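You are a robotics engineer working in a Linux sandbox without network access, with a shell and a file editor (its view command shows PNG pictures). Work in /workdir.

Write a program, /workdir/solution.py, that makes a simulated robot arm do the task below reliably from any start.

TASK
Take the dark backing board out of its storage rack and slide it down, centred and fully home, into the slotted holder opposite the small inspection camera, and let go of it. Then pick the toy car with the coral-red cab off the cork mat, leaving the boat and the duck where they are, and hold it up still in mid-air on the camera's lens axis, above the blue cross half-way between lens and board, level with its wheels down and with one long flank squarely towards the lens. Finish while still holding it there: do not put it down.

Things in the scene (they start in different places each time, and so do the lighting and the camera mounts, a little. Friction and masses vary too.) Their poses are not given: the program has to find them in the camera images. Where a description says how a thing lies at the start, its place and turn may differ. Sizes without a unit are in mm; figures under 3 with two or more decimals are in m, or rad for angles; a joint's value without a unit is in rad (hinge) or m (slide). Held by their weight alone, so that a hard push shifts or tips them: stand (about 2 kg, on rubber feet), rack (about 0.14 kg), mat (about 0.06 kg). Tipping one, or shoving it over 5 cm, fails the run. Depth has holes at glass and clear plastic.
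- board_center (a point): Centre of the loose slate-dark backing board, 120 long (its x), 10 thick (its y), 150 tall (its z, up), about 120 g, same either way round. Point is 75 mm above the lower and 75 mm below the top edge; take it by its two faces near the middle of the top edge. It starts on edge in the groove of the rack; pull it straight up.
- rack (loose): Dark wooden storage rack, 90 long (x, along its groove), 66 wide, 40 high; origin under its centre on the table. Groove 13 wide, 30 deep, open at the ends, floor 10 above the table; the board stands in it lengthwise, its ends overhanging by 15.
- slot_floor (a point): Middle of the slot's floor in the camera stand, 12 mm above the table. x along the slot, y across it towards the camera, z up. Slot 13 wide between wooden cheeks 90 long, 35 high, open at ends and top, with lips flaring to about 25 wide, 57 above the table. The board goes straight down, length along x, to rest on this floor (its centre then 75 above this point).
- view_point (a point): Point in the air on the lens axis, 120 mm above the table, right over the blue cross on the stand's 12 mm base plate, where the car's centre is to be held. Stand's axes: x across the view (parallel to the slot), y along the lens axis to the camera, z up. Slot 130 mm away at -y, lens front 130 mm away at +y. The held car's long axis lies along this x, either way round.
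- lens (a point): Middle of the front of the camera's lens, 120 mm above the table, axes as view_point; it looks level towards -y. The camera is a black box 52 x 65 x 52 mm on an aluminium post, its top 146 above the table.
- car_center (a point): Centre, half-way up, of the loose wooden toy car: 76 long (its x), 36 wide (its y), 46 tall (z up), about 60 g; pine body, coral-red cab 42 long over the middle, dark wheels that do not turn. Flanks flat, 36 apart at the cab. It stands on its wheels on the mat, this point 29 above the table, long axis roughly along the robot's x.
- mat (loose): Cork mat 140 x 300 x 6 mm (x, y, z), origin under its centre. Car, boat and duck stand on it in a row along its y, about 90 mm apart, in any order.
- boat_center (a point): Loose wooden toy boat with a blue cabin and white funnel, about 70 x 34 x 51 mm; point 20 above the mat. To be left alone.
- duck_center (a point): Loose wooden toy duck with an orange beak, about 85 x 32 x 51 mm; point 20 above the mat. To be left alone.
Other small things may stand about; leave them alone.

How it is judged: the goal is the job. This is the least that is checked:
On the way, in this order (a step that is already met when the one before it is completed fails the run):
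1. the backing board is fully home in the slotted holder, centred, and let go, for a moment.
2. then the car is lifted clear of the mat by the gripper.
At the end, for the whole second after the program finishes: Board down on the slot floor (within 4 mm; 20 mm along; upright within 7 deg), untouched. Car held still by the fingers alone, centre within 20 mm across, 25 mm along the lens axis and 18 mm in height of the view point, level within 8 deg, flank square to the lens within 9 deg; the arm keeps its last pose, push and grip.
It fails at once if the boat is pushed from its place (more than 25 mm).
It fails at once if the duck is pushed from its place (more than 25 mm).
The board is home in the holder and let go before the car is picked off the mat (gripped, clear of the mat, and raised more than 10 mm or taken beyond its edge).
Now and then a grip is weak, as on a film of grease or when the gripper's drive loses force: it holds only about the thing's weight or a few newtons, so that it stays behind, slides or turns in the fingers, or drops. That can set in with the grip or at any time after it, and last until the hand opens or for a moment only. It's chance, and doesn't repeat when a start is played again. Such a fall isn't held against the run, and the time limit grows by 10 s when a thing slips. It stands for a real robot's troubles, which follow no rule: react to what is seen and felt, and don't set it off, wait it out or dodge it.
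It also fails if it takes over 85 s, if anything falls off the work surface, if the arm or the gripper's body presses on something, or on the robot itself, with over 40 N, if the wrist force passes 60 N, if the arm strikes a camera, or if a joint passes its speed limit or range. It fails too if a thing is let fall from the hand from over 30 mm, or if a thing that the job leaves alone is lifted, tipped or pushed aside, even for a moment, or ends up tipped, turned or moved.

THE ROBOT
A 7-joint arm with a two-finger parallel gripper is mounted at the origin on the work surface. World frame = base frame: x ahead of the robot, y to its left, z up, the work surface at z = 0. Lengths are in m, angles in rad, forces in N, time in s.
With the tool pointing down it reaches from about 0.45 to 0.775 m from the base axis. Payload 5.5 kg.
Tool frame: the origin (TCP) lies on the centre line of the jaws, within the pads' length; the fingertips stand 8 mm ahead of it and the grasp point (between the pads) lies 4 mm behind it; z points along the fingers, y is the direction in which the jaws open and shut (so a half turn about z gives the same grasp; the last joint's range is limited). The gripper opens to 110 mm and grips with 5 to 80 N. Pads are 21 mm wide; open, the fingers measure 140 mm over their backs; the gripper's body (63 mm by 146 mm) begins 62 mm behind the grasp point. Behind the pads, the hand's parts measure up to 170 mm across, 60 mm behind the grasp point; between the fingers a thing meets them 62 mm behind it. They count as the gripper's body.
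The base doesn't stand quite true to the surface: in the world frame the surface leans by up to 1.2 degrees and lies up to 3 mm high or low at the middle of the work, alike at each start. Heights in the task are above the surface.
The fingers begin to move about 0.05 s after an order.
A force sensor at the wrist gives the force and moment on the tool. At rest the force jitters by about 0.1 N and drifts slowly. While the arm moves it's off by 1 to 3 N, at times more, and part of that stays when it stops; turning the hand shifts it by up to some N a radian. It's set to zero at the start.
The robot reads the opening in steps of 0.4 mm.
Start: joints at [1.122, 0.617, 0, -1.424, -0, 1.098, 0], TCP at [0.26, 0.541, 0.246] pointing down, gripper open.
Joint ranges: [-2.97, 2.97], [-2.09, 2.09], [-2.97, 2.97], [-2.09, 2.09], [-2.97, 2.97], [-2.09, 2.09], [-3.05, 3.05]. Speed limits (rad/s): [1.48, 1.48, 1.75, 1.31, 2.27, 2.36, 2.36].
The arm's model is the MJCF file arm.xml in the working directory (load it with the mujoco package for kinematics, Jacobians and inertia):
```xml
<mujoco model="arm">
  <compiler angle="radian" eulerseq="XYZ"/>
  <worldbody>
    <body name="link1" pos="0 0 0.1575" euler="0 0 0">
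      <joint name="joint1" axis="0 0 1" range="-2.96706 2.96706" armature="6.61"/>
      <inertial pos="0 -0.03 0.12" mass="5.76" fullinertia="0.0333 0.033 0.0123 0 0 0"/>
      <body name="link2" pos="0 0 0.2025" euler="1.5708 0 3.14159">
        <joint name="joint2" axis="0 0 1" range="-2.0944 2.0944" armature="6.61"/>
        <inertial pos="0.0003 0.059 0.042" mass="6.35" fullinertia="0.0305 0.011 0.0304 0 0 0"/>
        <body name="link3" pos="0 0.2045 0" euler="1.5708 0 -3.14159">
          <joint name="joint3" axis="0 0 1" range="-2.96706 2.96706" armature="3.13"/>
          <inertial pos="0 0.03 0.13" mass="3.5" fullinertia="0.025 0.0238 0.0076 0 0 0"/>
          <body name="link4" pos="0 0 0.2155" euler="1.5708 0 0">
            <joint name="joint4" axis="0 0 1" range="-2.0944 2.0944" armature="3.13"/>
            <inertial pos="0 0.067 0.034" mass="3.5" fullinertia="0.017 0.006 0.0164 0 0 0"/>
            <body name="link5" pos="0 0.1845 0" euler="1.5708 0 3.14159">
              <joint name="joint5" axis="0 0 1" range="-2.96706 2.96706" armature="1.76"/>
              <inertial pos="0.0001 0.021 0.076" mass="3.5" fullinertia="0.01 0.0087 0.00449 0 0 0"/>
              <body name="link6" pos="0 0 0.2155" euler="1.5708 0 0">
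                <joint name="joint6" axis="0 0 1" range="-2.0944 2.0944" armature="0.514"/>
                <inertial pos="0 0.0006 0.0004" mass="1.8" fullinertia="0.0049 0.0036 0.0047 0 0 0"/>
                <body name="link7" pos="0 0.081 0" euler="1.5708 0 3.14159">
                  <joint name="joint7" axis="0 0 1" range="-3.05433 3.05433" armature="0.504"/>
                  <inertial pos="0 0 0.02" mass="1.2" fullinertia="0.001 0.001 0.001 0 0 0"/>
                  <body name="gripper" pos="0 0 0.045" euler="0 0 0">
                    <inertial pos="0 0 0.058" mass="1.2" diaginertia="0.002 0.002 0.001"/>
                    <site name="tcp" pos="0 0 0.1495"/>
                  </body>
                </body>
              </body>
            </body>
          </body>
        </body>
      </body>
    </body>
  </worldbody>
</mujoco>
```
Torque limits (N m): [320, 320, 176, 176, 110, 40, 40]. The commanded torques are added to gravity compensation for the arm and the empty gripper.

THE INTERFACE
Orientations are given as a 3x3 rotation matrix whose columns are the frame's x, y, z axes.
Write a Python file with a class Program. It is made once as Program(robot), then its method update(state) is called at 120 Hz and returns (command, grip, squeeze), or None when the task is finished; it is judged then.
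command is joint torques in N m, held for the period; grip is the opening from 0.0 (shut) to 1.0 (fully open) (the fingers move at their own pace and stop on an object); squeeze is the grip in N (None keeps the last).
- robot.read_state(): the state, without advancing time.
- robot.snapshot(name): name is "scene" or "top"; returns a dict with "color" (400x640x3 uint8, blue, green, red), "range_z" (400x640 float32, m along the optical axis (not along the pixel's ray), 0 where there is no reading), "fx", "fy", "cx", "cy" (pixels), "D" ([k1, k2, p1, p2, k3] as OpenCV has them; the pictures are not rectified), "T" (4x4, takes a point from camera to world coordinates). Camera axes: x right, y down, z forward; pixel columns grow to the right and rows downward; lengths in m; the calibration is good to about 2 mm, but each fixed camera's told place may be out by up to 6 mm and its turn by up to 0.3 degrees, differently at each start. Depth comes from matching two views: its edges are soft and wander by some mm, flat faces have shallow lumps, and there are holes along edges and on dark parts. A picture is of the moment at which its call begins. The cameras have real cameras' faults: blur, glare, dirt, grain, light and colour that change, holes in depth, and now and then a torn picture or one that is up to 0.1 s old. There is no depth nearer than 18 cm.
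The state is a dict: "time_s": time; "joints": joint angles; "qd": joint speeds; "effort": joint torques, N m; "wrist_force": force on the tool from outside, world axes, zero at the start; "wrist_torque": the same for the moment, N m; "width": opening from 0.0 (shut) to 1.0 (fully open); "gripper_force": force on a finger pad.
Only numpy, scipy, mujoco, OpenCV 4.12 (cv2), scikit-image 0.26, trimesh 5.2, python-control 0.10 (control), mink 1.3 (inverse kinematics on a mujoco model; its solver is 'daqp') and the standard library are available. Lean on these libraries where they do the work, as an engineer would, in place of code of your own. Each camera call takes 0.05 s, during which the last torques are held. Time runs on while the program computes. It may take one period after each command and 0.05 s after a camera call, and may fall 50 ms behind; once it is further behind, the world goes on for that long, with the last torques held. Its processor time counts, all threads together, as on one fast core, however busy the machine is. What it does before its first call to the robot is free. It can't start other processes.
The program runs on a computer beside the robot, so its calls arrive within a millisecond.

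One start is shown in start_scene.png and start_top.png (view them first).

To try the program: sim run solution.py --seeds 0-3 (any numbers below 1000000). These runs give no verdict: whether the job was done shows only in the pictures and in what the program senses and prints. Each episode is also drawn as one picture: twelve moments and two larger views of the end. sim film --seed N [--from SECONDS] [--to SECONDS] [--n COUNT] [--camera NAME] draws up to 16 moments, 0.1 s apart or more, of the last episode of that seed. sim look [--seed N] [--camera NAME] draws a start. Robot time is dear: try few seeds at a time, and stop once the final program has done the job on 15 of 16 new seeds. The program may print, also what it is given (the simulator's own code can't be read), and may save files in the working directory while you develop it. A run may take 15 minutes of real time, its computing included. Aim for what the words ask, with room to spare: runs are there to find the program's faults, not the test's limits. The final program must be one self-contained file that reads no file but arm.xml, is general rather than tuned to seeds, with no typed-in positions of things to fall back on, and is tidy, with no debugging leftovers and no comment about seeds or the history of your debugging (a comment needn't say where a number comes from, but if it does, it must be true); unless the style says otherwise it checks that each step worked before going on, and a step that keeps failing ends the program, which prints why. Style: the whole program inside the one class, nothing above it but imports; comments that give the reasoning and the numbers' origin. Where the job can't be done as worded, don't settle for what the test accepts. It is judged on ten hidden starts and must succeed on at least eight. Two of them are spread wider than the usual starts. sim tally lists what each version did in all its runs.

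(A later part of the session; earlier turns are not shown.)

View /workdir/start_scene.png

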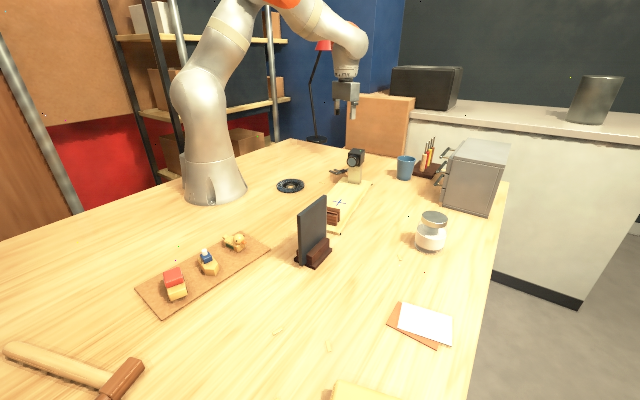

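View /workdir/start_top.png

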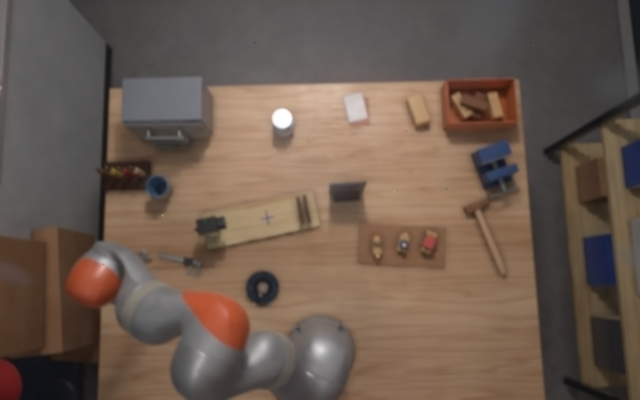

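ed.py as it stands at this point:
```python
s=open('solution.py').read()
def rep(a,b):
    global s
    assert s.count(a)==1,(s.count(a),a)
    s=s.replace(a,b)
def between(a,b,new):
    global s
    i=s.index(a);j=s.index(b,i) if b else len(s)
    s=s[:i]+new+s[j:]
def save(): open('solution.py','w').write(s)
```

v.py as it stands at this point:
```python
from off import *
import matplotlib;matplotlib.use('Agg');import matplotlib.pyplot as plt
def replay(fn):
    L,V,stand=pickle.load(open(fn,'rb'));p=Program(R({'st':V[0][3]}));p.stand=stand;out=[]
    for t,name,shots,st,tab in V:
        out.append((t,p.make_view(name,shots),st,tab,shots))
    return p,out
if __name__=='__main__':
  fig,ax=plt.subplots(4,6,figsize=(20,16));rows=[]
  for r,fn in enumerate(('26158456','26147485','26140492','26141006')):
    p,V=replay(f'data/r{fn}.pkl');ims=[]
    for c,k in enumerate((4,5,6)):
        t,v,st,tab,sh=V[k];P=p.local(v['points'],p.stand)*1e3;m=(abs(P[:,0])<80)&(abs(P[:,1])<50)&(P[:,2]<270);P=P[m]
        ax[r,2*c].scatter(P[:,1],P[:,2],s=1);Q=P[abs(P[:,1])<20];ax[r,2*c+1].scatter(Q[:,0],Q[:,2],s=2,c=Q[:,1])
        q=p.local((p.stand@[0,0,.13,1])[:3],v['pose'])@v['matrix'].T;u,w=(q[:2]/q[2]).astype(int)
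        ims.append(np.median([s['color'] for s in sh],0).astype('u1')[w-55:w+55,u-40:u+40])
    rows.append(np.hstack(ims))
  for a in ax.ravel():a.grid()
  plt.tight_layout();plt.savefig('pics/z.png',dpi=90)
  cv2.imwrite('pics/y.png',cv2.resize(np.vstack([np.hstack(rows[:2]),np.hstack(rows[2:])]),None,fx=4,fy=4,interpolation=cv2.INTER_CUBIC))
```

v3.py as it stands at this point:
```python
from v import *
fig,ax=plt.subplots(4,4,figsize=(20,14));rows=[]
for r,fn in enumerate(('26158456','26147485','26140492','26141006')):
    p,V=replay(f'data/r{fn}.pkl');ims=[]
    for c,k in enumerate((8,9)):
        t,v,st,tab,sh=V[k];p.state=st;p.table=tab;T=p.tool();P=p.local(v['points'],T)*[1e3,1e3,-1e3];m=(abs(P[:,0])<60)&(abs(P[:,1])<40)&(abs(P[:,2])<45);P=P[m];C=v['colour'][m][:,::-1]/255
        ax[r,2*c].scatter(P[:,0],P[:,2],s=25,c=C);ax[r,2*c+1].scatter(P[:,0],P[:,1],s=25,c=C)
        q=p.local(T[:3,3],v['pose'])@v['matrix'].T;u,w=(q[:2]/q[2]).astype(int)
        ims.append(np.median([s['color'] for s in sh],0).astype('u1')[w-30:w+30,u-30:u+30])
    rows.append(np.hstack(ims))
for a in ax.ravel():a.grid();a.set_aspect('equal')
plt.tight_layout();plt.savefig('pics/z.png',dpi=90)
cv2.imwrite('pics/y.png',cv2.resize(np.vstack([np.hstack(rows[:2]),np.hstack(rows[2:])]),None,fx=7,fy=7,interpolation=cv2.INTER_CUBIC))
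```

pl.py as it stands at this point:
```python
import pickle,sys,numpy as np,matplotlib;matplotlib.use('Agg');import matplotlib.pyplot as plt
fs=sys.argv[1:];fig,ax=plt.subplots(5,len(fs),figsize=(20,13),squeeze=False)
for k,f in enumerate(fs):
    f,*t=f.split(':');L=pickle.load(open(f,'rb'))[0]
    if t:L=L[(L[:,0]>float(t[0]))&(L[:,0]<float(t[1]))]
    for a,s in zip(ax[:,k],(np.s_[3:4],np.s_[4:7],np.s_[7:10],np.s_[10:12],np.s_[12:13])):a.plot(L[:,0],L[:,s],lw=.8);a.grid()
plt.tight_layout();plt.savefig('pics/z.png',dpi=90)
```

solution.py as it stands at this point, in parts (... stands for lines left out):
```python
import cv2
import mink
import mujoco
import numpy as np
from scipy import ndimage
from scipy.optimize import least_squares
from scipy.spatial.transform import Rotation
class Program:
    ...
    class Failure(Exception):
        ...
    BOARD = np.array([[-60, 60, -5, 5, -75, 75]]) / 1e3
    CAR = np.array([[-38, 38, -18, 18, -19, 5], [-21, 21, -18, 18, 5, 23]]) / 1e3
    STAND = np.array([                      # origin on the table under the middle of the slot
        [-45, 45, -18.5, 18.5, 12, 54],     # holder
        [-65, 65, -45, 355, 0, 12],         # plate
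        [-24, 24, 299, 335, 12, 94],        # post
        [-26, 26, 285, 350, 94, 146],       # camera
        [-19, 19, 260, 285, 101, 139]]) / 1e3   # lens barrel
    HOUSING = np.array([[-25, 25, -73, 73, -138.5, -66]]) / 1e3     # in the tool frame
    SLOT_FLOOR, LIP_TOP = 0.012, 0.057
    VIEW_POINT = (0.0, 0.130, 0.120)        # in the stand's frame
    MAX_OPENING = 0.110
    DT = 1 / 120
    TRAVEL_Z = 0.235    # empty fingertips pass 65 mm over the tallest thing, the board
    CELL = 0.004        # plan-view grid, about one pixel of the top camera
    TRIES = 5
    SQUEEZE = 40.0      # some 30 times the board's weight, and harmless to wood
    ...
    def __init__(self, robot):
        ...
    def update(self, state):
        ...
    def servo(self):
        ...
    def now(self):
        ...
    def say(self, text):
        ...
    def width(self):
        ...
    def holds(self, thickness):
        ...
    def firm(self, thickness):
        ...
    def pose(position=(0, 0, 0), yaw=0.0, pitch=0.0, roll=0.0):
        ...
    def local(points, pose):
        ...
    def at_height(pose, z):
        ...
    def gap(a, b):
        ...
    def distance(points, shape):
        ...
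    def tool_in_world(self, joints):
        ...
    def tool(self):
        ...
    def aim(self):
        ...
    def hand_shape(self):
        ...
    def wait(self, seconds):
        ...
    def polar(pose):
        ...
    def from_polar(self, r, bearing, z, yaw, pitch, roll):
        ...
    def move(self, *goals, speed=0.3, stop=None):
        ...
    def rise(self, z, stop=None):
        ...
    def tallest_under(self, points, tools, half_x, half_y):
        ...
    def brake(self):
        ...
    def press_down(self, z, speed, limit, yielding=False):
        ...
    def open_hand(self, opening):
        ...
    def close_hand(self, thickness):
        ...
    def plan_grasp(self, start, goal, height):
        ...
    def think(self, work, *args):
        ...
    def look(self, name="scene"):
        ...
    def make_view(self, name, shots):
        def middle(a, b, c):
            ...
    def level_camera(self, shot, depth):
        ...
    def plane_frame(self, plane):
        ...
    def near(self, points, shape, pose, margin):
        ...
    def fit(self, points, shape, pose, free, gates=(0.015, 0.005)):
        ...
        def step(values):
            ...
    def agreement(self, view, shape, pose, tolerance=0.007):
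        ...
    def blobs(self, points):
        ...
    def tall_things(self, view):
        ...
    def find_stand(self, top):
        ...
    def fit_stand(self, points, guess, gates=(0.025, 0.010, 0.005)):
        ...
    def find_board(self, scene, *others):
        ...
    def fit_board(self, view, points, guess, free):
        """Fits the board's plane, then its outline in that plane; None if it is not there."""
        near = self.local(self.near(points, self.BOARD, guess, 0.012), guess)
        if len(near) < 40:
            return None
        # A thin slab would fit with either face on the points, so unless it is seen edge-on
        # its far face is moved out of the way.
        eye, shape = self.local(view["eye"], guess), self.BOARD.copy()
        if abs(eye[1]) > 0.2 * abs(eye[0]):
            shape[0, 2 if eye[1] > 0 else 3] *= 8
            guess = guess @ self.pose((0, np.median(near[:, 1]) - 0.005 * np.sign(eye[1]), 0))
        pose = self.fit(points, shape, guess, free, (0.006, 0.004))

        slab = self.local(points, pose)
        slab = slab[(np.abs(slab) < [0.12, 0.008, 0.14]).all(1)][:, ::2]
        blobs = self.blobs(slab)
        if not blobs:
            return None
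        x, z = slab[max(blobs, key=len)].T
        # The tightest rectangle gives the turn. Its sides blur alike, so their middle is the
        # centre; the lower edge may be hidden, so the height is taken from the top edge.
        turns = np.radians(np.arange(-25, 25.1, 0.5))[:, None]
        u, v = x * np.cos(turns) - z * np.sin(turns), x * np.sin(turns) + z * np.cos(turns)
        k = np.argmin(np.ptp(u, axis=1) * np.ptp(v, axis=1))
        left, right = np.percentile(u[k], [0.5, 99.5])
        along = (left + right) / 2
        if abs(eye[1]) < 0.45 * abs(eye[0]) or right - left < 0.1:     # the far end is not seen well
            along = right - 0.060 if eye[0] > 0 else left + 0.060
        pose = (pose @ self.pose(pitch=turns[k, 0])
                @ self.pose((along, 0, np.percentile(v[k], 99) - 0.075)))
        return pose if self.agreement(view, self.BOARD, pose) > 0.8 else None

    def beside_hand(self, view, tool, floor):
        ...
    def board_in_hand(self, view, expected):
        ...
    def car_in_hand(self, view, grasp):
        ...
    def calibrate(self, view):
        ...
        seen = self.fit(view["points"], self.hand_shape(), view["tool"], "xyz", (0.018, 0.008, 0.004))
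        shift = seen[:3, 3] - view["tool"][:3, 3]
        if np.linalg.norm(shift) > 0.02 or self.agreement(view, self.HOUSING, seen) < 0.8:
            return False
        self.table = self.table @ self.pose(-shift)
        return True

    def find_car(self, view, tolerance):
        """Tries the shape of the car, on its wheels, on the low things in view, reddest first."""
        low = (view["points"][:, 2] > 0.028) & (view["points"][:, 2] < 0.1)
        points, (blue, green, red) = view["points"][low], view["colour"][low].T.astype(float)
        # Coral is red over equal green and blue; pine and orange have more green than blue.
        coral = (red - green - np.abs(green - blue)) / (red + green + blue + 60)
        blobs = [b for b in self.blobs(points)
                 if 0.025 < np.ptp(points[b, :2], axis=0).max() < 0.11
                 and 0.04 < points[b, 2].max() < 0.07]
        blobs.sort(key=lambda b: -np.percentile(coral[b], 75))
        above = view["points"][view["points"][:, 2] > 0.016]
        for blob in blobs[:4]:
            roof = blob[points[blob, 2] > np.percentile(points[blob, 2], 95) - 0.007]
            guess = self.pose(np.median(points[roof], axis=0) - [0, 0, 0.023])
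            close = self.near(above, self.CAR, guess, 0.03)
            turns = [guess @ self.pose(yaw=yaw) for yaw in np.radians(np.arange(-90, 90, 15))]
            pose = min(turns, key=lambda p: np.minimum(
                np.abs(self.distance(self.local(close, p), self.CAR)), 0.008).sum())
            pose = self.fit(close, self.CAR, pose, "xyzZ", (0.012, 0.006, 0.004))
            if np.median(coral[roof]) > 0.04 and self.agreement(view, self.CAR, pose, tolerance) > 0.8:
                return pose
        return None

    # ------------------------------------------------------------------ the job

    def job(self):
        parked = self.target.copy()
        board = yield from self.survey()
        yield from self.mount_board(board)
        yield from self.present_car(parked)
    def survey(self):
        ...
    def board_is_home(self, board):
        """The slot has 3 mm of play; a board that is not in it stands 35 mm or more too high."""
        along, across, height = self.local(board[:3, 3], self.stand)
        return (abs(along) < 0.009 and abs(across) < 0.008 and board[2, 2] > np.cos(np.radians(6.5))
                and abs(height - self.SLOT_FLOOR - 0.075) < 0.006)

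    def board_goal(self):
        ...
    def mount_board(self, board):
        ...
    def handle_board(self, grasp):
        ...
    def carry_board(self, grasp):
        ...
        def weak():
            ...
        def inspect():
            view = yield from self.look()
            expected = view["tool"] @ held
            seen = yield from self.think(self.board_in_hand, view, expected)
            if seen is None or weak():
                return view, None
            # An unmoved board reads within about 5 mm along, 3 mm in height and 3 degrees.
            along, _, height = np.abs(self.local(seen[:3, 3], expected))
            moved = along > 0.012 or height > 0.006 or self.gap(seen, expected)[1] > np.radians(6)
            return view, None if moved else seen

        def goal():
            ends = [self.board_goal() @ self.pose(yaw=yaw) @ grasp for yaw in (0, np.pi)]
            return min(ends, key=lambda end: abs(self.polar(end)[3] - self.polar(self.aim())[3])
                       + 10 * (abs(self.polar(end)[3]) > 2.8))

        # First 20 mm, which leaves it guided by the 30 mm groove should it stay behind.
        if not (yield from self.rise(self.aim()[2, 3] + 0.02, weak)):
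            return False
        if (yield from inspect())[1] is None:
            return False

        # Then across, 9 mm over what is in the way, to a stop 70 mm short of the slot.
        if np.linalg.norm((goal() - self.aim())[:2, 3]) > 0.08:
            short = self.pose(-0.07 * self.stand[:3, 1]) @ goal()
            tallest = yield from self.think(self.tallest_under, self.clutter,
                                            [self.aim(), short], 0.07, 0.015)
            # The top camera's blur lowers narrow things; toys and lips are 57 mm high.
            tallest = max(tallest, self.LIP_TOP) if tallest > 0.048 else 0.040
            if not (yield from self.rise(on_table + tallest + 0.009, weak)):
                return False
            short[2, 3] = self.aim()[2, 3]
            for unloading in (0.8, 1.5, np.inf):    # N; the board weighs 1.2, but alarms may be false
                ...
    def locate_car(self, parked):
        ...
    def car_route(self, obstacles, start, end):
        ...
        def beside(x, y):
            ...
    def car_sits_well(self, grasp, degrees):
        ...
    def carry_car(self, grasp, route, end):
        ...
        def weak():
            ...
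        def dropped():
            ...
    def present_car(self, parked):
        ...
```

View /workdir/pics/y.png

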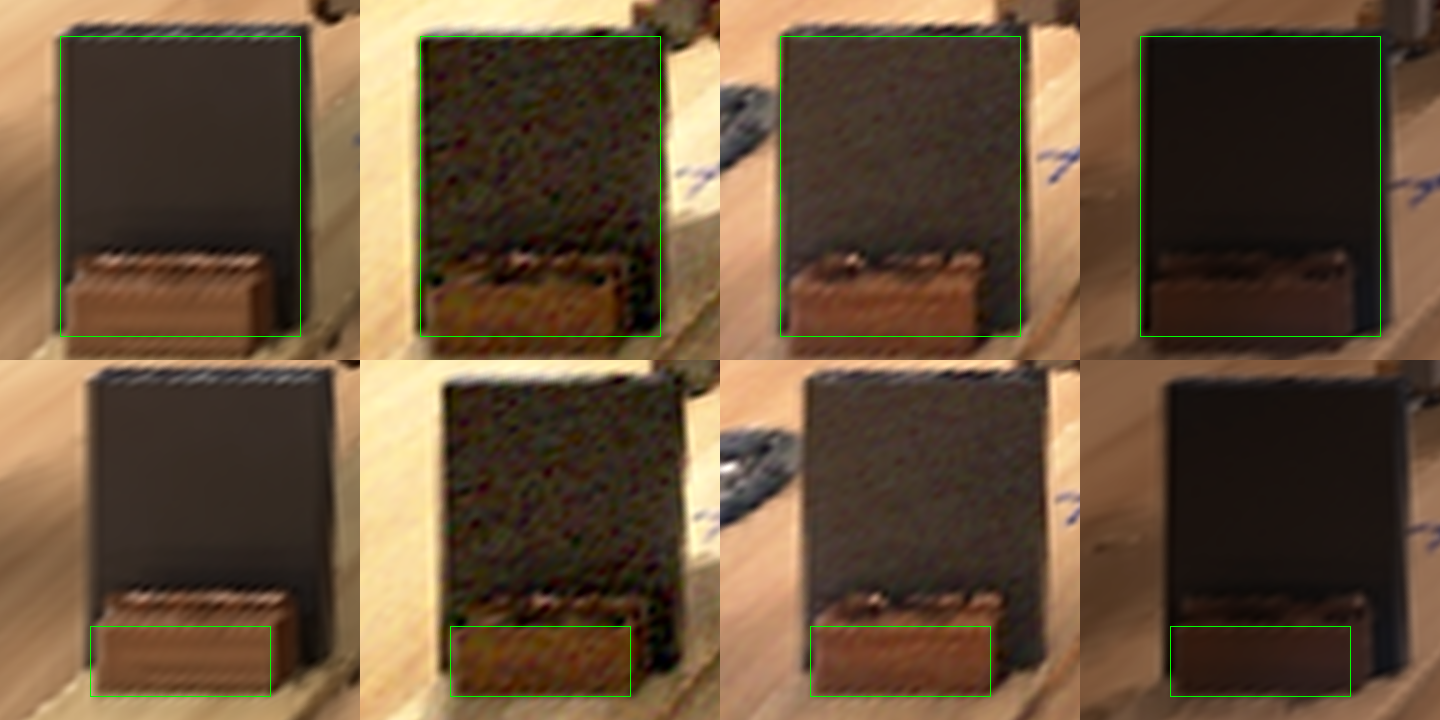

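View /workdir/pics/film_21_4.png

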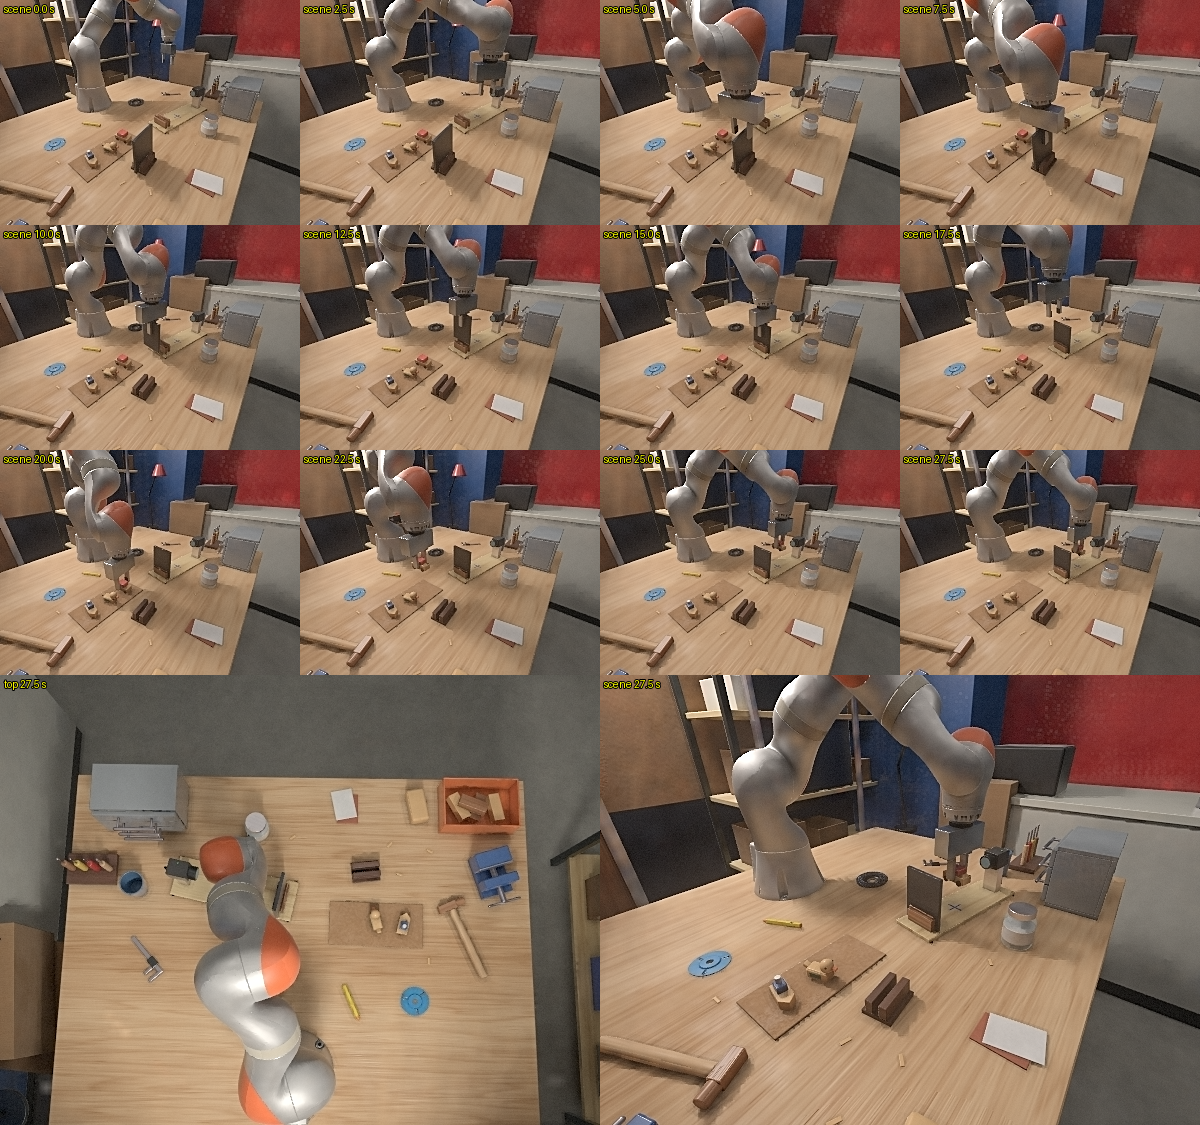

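```bash
cd /workdir; python - <<'E'
from ed import *
between("            # An unmoved board reads","            return view, None if moved",'''            # A board that has not moved reads within about 8 mm along, 6 in height and 3 degrees.
            along, _, height = np.abs(self.local(seen[:3, 3], expected))
            moved = along > 0.015 or height > 0.008 or self.gap(seen, expected)[1] > np.radians(6)
''')
rep("np.percentile(v[k], 99) - 0.075","np.percentile(v[k], 99) - 0.074")
rep("abs(height - self.SLOT_FLOOR - 0.075) < 0.006","abs(height - self.SLOT_FLOOR - 0.075) < 0.008")
rep("(0.8, 1.5, np.inf)","(0.8, 1.0, np.inf)")
save()
E
cat > inj.py <<'E'

_B2=Program
class Program(_B2):
    _on=None;_done=False
    def update(s,st):
        st=dict(st)
        if s._on is not None and SPOOF: st['gripper_force']=40.
        r=super().update(st)
        if r is None or s.stand is None: return r
        x,y,z=s.local(s.tool()[:3,3],s.stand)
        if not s._done and s.opening==0 and s.holds(TH) and (COND): s._on=s.now();s._done=True;s.say('INJECT')
        if s._on is not None:
            if s.opening>0 or s.now()-s._on>DUR: s._on=None
            else: return r[0],(TH+.0008)/.11,r[2]
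        return r
E
mk(){ (cat solution.py tail.py; sed "s/SPOOF/$2/;s/TH/$3/g;s/COND/$4/;s/DUR/$5/" inj.py) > dev_$1.py; sim run dev_$1.py --seeds $6; }
declare -f mk > mk.sh
mk a False .010 "y>-.2 and z>.14" 99 8; mk b True .010 "y>-.2 and z>.14" 99 3; mk c False .036 "y>-.08 and z>.09" .3 1;  mk d False .036 "y>.12 and abs(x)<.003" .3 9
```

```text
seed 8: stopped at 37.68 s: the program stopped with an error, or used up its computing time (37.68 s, 0.35 s of it while the program computed)
  peaks (forces smoothed over 0.04 s; joint_speed as a share of its limit): {'wrist_N': 13.91, 'joint_speed': 0.82}
  printed:
    Traceback (most recent call last):
      File "/workdir/dev_a.py", line 857, in update
        r=super().update(st)
      File "/workdir/dev_a.py", line 848, in update
        f='data/r%d.pkl'%(_tm.time()*1000%1e8);_pk.dump((np.array(s._log),s._views,getattr(s,'stand',None)),open('/workdir/'+f,'wb'));print(f)
                                               ~~~~~~~~^^^^^^^^^^^^^^^^^^^^^^^^^^^^^^^^^^^^^^^^^^^^^^^^^^^^^^^^^^^^^^^^^^^^^^^^^^^^^^
    OSError: [Errno 27] File too large
      7.5 s    board in hand [0.1, -1.1, -0.9, 0.0, 0.0, -0.0] z 0.031
      9.0 s  INJECT
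      9.4 s  the grip on the board is weak or has slipped; setting it down
     10.2 s    board in hand [-2.5, -2.7, -47.5, -0.0, -2.0, -0.0] z 0.046
     10.2 s    in stand [30.7, -131.6, 73.3, 13.7, -1.9, 0.0]
     12.1 s    board in hand [-0.6, -2.7, -1.0, 0.0, 2.0, -0.0] z 0.018
     14.0 s    board in hand [1.4, -2.6, -3.9, 0.0, 1.0, 0.0] z 0.049
     15.5 s    board in hand [0.4, -3.4, -6.0, 0.0, 0.0, -0.0] z 0.066
     18.5 s    board in hand [-0.4, -2.3, -2.2, -0.0, 0.5, -0.0] z 0.012
     18.5 s    in stand [-0.7, 0.9, 85.0, -0.0, 0.5, 0.0]
     20.0 s    in stand [-1.2, 0.8, 84.2, -0.5, 0.5, 0.2]
     20.0 s  the board is home and let go
     20.4 s    car [674.1, -243.6, 16.6, 58.4, 0.0, 0.0]
     20.4 s    route 4 z 0.115
     24.9 s    car [674.3, -243.7, 16.7, 59.0, 0.0, 0.0]
     24.9 s    route 4 z 0.115
     28.2 s    car [527.8, -330.0, 28.9, 11.4, 0.0, 0.0]
     28.2 s    route 4 z 0.097
     32.7 s    car in hand [-0.1, -0.0, -2.0, 0.0, -1.3, 0.0]
     37.3 s    car in hand [-0.4, 0.0, -0.5, -0.0, 0.2, -0.0]
     37.7 s  holding the car at the view point
seed 8 drawn, picture: /workdir/pics/film_22_8.png
1 run
seed 3: stopped at 29.08 s: the program stopped with an error, or used up its computing time (29.08 s)
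  peaks (forces smoothed over 0.04 s; joint_speed as a share of its limit): {'wrist_N': 9.09, 'joint_speed': 0.71}
  printed:
    Traceback (most recent call last):
      File "/workdir/dev_b.py", line 857, in update
        r=super().update(st)
      File "/workdir/dev_b.py", line 848, in update
        f='data/r%d.pkl'%(_tm.time()*1000%1e8);_pk.dump((np.array(s._log),s._views,getattr(s,'stand',None)),open('/workdir/'+f,'wb'));print(f)
                                               ~~~~~~~~^^^^^^^^^^^^^^^^^^^^^^^^^^^^^^^^^^^^^^^^^^^^^^^^^^^^^^^^^^^^^^^^^^^^^^^^^^^^^^
    OSError: [Errno 27] File too large
      7.2 s    board in hand [0.0, -0.6, -0.6, 0.0, 0.0, -0.0] z 0.031
      8.1 s  INJECT
      8.9 s    board in hand [-0.4, -1.6, -9.8, 0.0, 0.0, 0.0] z 0.050
      8.9 s  the grip on the board is weak or has slipped; setting it down
     10.3 s    board in hand [-0.5, -1.6, 10.7, -0.0, -0.5, 0.0] z 0.029
     10.3 s    in stand [141.1, -180.3, 115.0, 56.8, -0.5, 0.0]
     11.9 s    board in hand [0.5, -0.9, 0.8, 0.0, 0.5, 0.0] z 0.060
     13.9 s    board in hand [4.6, -1.1, -0.5, -0.0, 1.0, 0.0] z 0.060
     15.3 s    board in hand [4.0, -1.3, -2.6, 0.0, 1.0, 0.0] z 0.066
     18.3 s    board in hand [4.4, -1.2, 0.7, -0.0, 0.5, -0.0] z 0.013
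     18.3 s    in stand [0.8, 0.1, 88.2, -0.0, 0.4, 0.0]
     19.8 s    in stand [0.5, 0.2, 86.4, -179.5, -0.0, -0.4]
     19.8 s  the board is home and let go
     20.2 s    car [433.0, -198.4, 28.0, 19.3, 0.0, 0.0]
     20.2 s    route 4 z 0.095
     24.7 s    car in hand [0.9, 0.0, 1.0, 0.0, 2.5, -0.0]
     28.7 s    car in hand [2.2, 0.0, 0.9, -0.0, -0.9, -0.0]
     29.1 s  holding the car at the view point
seed 3 drawn, picture: /workdir/pics/film_23_3.png
1 run
seed 1: stopped at 30.53 s: the program stopped with an error, or used up its computing time (30.53 s, 0.45 s of it while the program computed)
  peaks (forces smoothed over 0.04 s; joint_speed as a share of its limit): {'wrist_N': 7.26, 'joint_speed': 0.69}
  printed:
    Traceback (most recent call last):
      File "/workdir/dev_c.py", line 857, in update
        r=super().update(st)
      File "/workdir/dev_c.py", line 848, in update
        f='data/r%d.pkl'%(_tm.time()*1000%1e8);_pk.dump((np.array(s._log),s._views,getattr(s,'stand',None)),open('/workdir/'+f,'wb'));print(f)
                                               ~~~~~~~~^^^^^^^^^^^^^^^^^^^^^^^^^^^^^^^^^^^^^^^^^^^^^^^^^^^^^^^^^^^^^^^^^^^^^^^^^^^^^^
    OSError: [Errno 27] File too large
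      7.6 s    board in hand [-1.0, -0.0, -0.5, 0.0, 0.0, -0.0] z 0.032
     10.1 s    board in hand [0.6, 0.5, -4.2, 0.0, 0.0, 0.0] z 0.049
     11.5 s    board in hand [2.4, -0.1, -7.3, 0.0, 0.0, -0.0] z 0.049
     13.0 s    board in hand [3.6, 0.1, -7.0, 0.0, 0.5, 0.0] z 0.066
     15.8 s    board in hand [2.9, 1.2, -4.6, -0.0, 0.0, -0.0] z 0.015
     15.8 s    in stand [0.5, 0.5, 85.2, 180.0, -0.0, -0.1]
     17.3 s    in stand [0.1, 0.7, 84.7, -0.7, 0.0, 0.2]
     17.3 s  the board is home and let go
     17.7 s    car [411.3, -216.0, 28.2, -25.3, 0.0, 0.0]
     17.7 s    route 4 z 0.095
     22.4 s    car in hand [0.9, -0.0, -1.2, -0.0, -2.4, -0.0]
     24.8 s  INJECT
     25.3 s  the grip on the car is weak or has slipped; taking it afresh
     26.9 s    car None
     29.1 s    car None
     29.7 s    car None
     30.3 s    car None
    Gave up at 30.5 s: cannot see the car standing on its wheels
seed 1 drawn, picture: /workdir/pics/film_24_1.png
1 run
seed 9: ran (31.7 s, 0.26 s of it while the program computed)
  peaks (forces smoothed over 0.04 s; joint_speed as a share of its limit): {'wrist_N': 18.51, 'joint_speed': 0.72}
  printed:
      7.0 s    board in hand [-0.1, -0.7, -1.0, 0.0, 0.5, -0.0] z 0.031
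      9.9 s    board in hand [3.4, 0.9, -4.0, 0.0, 1.0, 0.0] z 0.049
     11.4 s    board in hand [3.7, 1.5, -4.2, -0.0, 0.5, -0.0] z 0.066
     14.5 s    board in hand [3.2, 0.5, -2.5, 0.0, 1.5, 0.0] z 0.012
     14.5 s    in stand [0.7, 0.9, 84.9, -180.0, 1.6, 0.0]
     16.0 s    in stand [0.2, 0.9, 86.1, -0.2, -0.5, -0.2]
     16.0 s  the board is home and let go
     16.4 s    car [469.1, -292.4, 28.5, 7.0, 0.0, 0.0]
     16.4 s    route 4 z 0.098
     21.3 s    car in hand [-0.2, 0.0, -0.3, -0.0, -0.6, -0.0]
     24.7 s  INJECT
     25.5 s    car in hand None
     25.9 s  the grip on the car is weak or has slipped; taking it afresh
     27.4 s    car [597.0, -88.7, 16.4, 84.0, 0.0, 0.0]
     27.4 s    route 4 z 0.095
    Gave up at 30.4 s: the hand ran into something
    data/r27027757.pkl
seed 9 drawn, picture: /workdir/pics/film_25_9.png
1 run
```

View /workdir/pics/film_24_1.png

View /workdir/pics/film_25_9.png

```bash
cd /workdir; ls -la data | tail -32; ulimit -f; df -h . | tail -1
```

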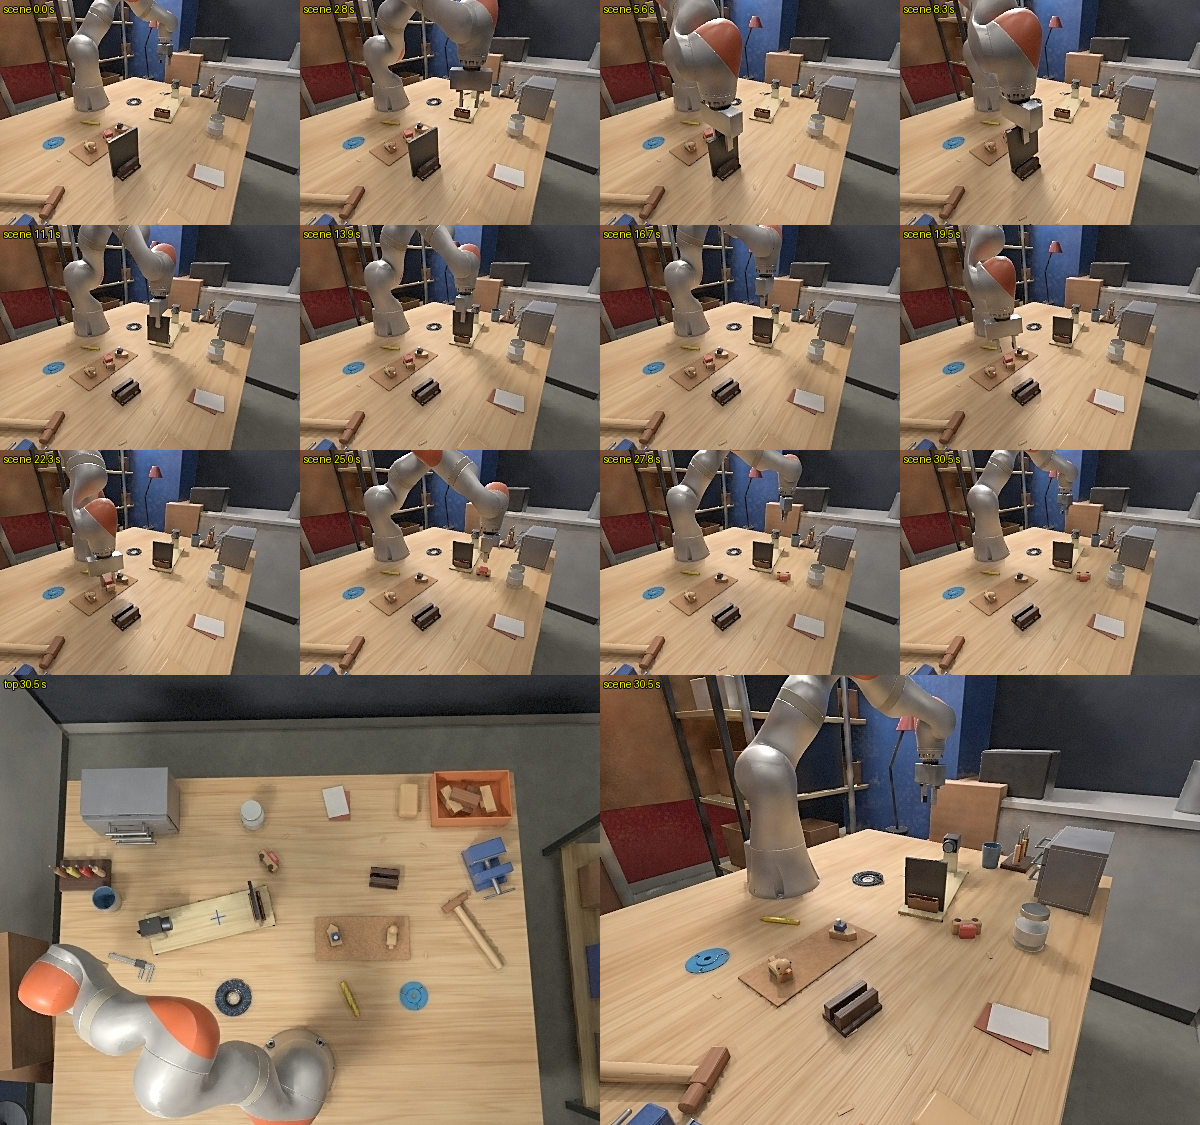

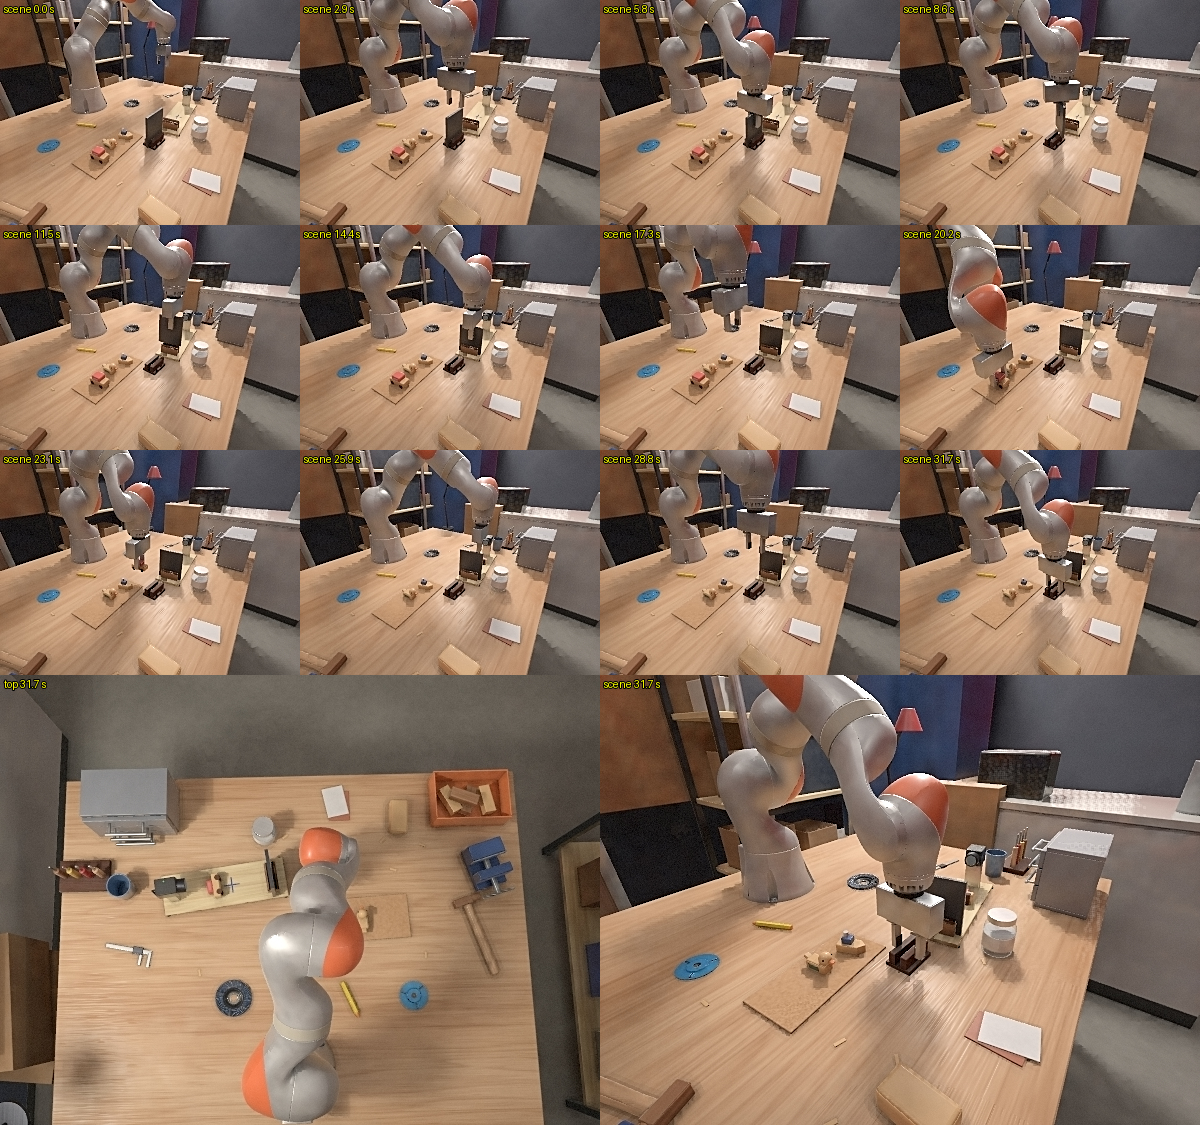

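```text
total 1742048
drwxr-xr-x 2 agent agent      4096 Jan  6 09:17 .
drwxr-xr-x 6 agent agent      4096 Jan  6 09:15 ..
-rw-r--r-- 1 agent agent 852198584 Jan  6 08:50 acc.pkl
-rw-r--r-- 1 agent agent  27312689 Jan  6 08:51 g1799225500810.pkl
-rw-r--r-- 1 agent agent  54137178 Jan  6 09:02 r26140492.pkl
-rw-r--r-- 1 agent agent  54144218 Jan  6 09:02 r26141006.pkl
-rw-r--r-- 1 agent agent  54167738 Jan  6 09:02 r26147485.pkl
-rw-r--r-- 1 agent agent  54153178 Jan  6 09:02 r26158456.pkl
-rw-r--r-- 1 agent agent  59590909 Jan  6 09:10 r26614546.pkl
-rw-r--r-- 1 agent agent  59611069 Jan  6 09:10 r26615515.pkl
-rw-r--r-- 1 agent agent  64999520 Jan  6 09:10 r26618076.pkl
-rw-r--r-- 1 agent agent  65019680 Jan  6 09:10 r26620955.pkl
-rw-r--r-- 1 agent agent  67108864 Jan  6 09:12 r26765533.pkl
-rw-r--r-- 1 agent agent  67108864 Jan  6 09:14 r26858560.pkl
-rw-r--r-- 1 agent agent  67108864 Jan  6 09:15 r26955500.pkl
-rw-r--r-- 1 agent agent  65077600 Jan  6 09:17 r27027757.pkl
-rw-r--r-- 1 agent agent  14339771 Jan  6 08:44 s0.pkl
-rw-r--r-- 1 agent agent  14339771 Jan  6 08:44 s1.pkl
-rw-r--r-- 1 agent agent  14339771 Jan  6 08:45 s10.pkl
-rw-r--r-- 1 agent agent  14339771 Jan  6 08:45 s11.pkl
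-rw-r--r-- 1 agent agent  14339771 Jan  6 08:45 s2.pkl
-rw-r--r-- 1 agent agent  14339771 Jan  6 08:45 s3.pkl
-rw-r--r-- 1 agent agent  14339771 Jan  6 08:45 s4.pkl
-rw-r--r-- 1 agent agent  14339771 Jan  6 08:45 s5.pkl
-rw-r--r-- 1 agent agent  14339771 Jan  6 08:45 s6.pkl
-rw-r--r-- 1 agent agent  14339771 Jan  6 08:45 s7.pkl
-rw-r--r-- 1 agent agent  14339771 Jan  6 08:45 s8.pkl
-rw-r--r-- 1 agent agent  14339771 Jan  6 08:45 s9.pkl
unlimited
/dev/vda        252G  4.2G   77G   6% /
```

```bash
cd /workdir; rm data/acc.pkl data/r26765533.pkl data/r26858560.pkl data/r26955500.pkl
python - <<'E'
from ed import *
between("    def find_car(self","    # ------------------------------------------------------------------ the job",'''    def low_things(self, view):
        """Points and coral-ness of each thing about the car's size, the most coral first."""
        low = (view["points"][:, 2] > 0.018) & (view["points"][:, 2] < 0.1)
        points, (blue, green, red) = view["points"][low], view["colour"][low].T.astype(float)
        # Coral is red over equal green and blue; pine and orange have more green than blue.
        coral = (red - green - np.abs(green - blue)) / (red + green + blue + 60)
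        things = []
        for blob in self.blobs(points[points[:, 2] > 0.026]):
            core = points[points[:, 2] > 0.026][blob]
            if 0.025 < np.ptp(core[:, :2], axis=0).max() < 0.11 and core[:, 2].max() < 0.07:
                own = ((points[:, :2] > core[:, :2].min(0) - 0.006)
                       & (points[:, :2] < core[:, :2].max(0) + 0.006)).all(1)
                things.append((points[own], coral[own]))
        return sorted(things, key=lambda thing: -np.percentile(thing[1], 85))

    def fit_car(self, view, points, coral, quarters):
        """Score (0 to 1) and pose of the car on a thing, rolled by so many quarter turns."""
        half_height = 0.018 if quarters % 2 else 0.023
        upper = points[points[:, 2] > np.percentile(points[:, 2], 95) - 0.007]
        centre = np.median(upper, axis=0) - [0, 0, half_height]
        poses = [self.pose(centre, yaw, roll=quarters * np.pi / 2)
                 for yaw in np.radians(np.arange(-90, 90, 15))]
        pose = min(poses, key=lambda p: np.minimum(
            np.abs(self.distance(self.local(points, p), self.CAR)), 0.008).sum())
        pose = self.fit(points, self.CAR, pose, "xyzY" if quarters % 2 else "xyzZ",
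                        (0.012, 0.006, 0.004))
        inside = self.local(points, pose)
        on = np.abs(self.distance(inside, self.CAR)) < 0.004
        cab, body = on & (inside[:, 2] > 0.009), on & (inside[:, 2] < 0.003)
        # It must rest on the table, the mat or the plate, with its cab redder than its body.
        if not -0.006 < pose[2, 3] - half_height < 0.018 or min(cab.sum(), body.sum()) < 5:
            return 0.0, pose
        self.dbg = np.median(coral[cab]), np.median(coral[body]), on.mean() * self.agreement(view, self.CAR, pose, 0.004)
        if np.median(coral[cab]) - np.median(coral[body]) < 0.04:
            return 0.0, pose
        return on.mean() * self.agreement(view, self.CAR, pose, 0.004), pose

''')
save()
E
cat > o3.py <<'E'
from v import *
import glob
def test(p,v,tag):
    print(tag)
    for P,c in p.low_things(v)[:5]:
        o=[]
        for q in(0,1,-1,2):
            p.dbg=None;s,pose=p.fit_car(v,P,c,q);o.append('-' if p.dbg is None else '%s%.2f(%.2f,%.2f)'%('*' if s else '',p.dbg[2],*p.dbg[:2]))
        if set(o)!={'-'}:print('    ',(P.mean(0)*1e3).round(),*o)
for i in (1,3,5,8,9,10):
    d=load(i);p=Program(R(d));test(p,p.make_view('scene',d['scene'][:3]),i)
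for fn in sorted(glob.glob('data/r*.pkl'))[::2]:
    p,V=replay(fn);k=[i for i,x in enumerate(V) if .3<x[2]['width']<.45 and i>4];test(p,V[k[0]][1],fn)
fig,ax=plt.subplots(2,4,figsize=(20,12))
for c,fn in enumerate(('26614546','26620955','27027757','26615515')):
  p,V=replay(f'data/r{fn}.pkl');ks=[i for i,x in enumerate(V) if x[2]['width']<.12 and i<8][-2:]
  for r,k in enumerate(ks):
    t,v,st,tab,sh=V[k];p.state=st;p.table=tab;P=p.local(v['points'],p.tool())*[1e3,1e3,-1e3];P=P[(abs(P[:,1])<9)&(abs(P[:,0])<90)&(abs(P[:,2])<110)];ax[r,c].scatter(P[:,0],P[:,2],c=P[:,1],s=8);ax[r,c].plot([-60,60,60,-60,-60],[54,54,-96,-96,54])
plt.tight_layout();plt.savefig('pics/z.png',dpi=80)
E
OMP_NUM_THREADS=1 python o3.py
```

View /workdir/pics/z.png

```text
1
     [ 419. -225.   45.] *0.88(0.13,0.02) 0.49(0.13,0.13) - 0.50(0.02,0.13)
     [509. 103.  41.] 0.69(0.02,0.03) - 0.86(0.02,0.03) 0.85(0.02,0.03)
     [ 414. -320.   36.] 0.50(0.00,-0.00) - - 0.30(0.03,0.00)
     [ 409. -137.   32.] 0.53(-0.04,0.02) 0.41(0.01,-0.01) 0.26(-0.01,-0.02) -
3
     [ 446. -203.   36.] *0.93(0.25,0.06) 0.48(0.06,0.25) *0.62(0.18,0.06) 0.49(0.06,0.23)
     [481.  28.  44.] *0.68(0.17,0.13) - *0.46(0.18,0.14) 0.92(0.12,0.14)
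     [ 451. -295.   31.] 0.55(-0.13,0.05) *0.42(0.05,-0.02) *0.32(0.00,-0.07) 0.29(0.05,0.03)
     [ 443. -385.   36.] 0.58(0.01,0.01) - - 0.38(0.01,0.01)
5
     [ 442. -311.   38.] *0.93(0.24,0.00) 0.48(0.02,0.23) *0.59(0.21,0.06) 0.46(0.01,0.22)
     [493.  88.  39.] 0.70(0.04,0.01) - 0.44(0.04,0.03) 0.87(0.00,0.04)
     [ 412. -218.   33.] 0.62(0.00,-0.01) - - 0.43(-0.02,-0.01)
     [ 408. -125.   30.] 0.55(-0.11,0.01) *0.38(0.00,-0.04) 0.30(-0.02,-0.05) 0.25(0.03,0.00)
8
     [ 543. -335.   38.] *0.91(0.15,0.01) 0.42(0.01,0.15) *0.57(0.15,0.03) 0.44(0.01,0.14)
     [568.  91.  40.] 0.70(0.05,0.05) - 0.43(0.04,0.05) 0.85(0.05,0.05)
     [ 527. -242.   34.] *0.64(0.01,-0.06) - - 0.48(-0.02,-0.02)
9
     [ 485. -297.   38.] *0.93(0.22,0.06) 0.44(0.06,0.21) *0.60(0.21,0.08) 0.47(0.05,0.20)
     [604.  58.  41.] 0.70(0.08,0.08) 0.63(0.09,0.08) 0.93(0.08,0.08) 0.92(0.07,0.09)
     [ 460. -227.   34.] 0.59(0.04,0.02) - - 0.40(0.05,0.03)
     [ 465. -136.   30.] 0.57(-0.06,0.05) - 0.34(0.01,0.01) *0.37(0.06,0.01)
10
     [ 501. -402.   38.] *0.91(0.20,0.02) 0.53(0.04,0.18) *0.59(0.19,0.03) 0.48(0.02,0.20)
     [520. -23.  41.] 0.60(0.05,0.05) - 0.74(0.05,0.05) 0.69(0.05,0.05)
     [ 465. -312.   32.] 0.54(-0.09,0.02) - 0.32(-0.00,-0.03) 0.32(0.03,-0.01)
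     [ 469. -226.   34.] 0.62(0.00,-0.00) - - 0.43(0.01,-0.00)
data/r26140492.pkl
     [441. -70.  34.] *0.93(0.24,0.03) 0.38(0.03,0.24) - 0.48(0.04,0.17)
     [ 583. -228.   34.] - 0.53(0.11,0.07) 0.74(0.07,0.11) -
     [ 435. -160.   31.] 0.57(-0.06,0.01) 0.38(0.01,-0.01) 0.33(-0.00,-0.00) 0.30(0.01,0.04)
     [ 782. -381.   43.] 0.39(-0.03,0.06) *0.63(0.02,-0.04) 0.67(-0.04,-0.02) -
data/r26147485.pkl
     [ 430. -229.   38.] *0.93(0.12,0.02) 0.39(0.02,0.12) 0.42(0.02,0.13) 0.42(0.02,0.12)
     [ 414. -320.   36.] 0.50(-0.00,0.00) - - 0.30(0.02,-0.00)
     [ 414. -136.   30.] 0.60(-0.04,0.02) - 0.35(0.01,-0.01) 0.29(0.02,-0.01)
     [ 598. -304.   34.] - 0.64(0.00,0.01) 0.64(0.00,0.01) -
data/r26614546.pkl
     [ 431. -122.   36.] *0.90(0.28,0.05) 0.42(0.05,0.28) 0.34(0.03,0.22) 0.44(0.04,0.28)
     [554. -73.  33.] - 0.66(0.09,0.08) - -
     [583. -68.  34.] - 0.53(0.08,0.09) - -
     [ 804. -325.   41.] 0.46(0.02,0.07) 0.61(0.04,0.02) 0.70(0.02,0.03) -
data/r26618076.pkl
     [ 466. -171.   36.] *0.90(0.23,0.03) - *0.33(0.24,0.03) 0.45(0.04,0.22)
     [ 615. -230.   34.] - 0.67(0.05,0.06) - -
     [ 472. -258.   35.] 0.62(0.02,0.00) - - 0.43(0.03,0.01)
data/r27027757.pkl
     [ 484. -298.   37.] *0.93(0.20,0.06) 0.43(0.06,0.19) *0.59(0.19,0.08) 0.47(0.05,0.19)
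     [598. -83.  35.] - 0.70(0.05,0.14) 0.70(0.05,0.14) -
     [ 460. -227.   34.] 0.60(0.04,0.02) - - 0.39(0.04,0.03)
     [ 465. -136.   30.] 0.55(-0.03,0.05) - 0.35(-0.02,0.00) 0.30(0.05,0.02)
```

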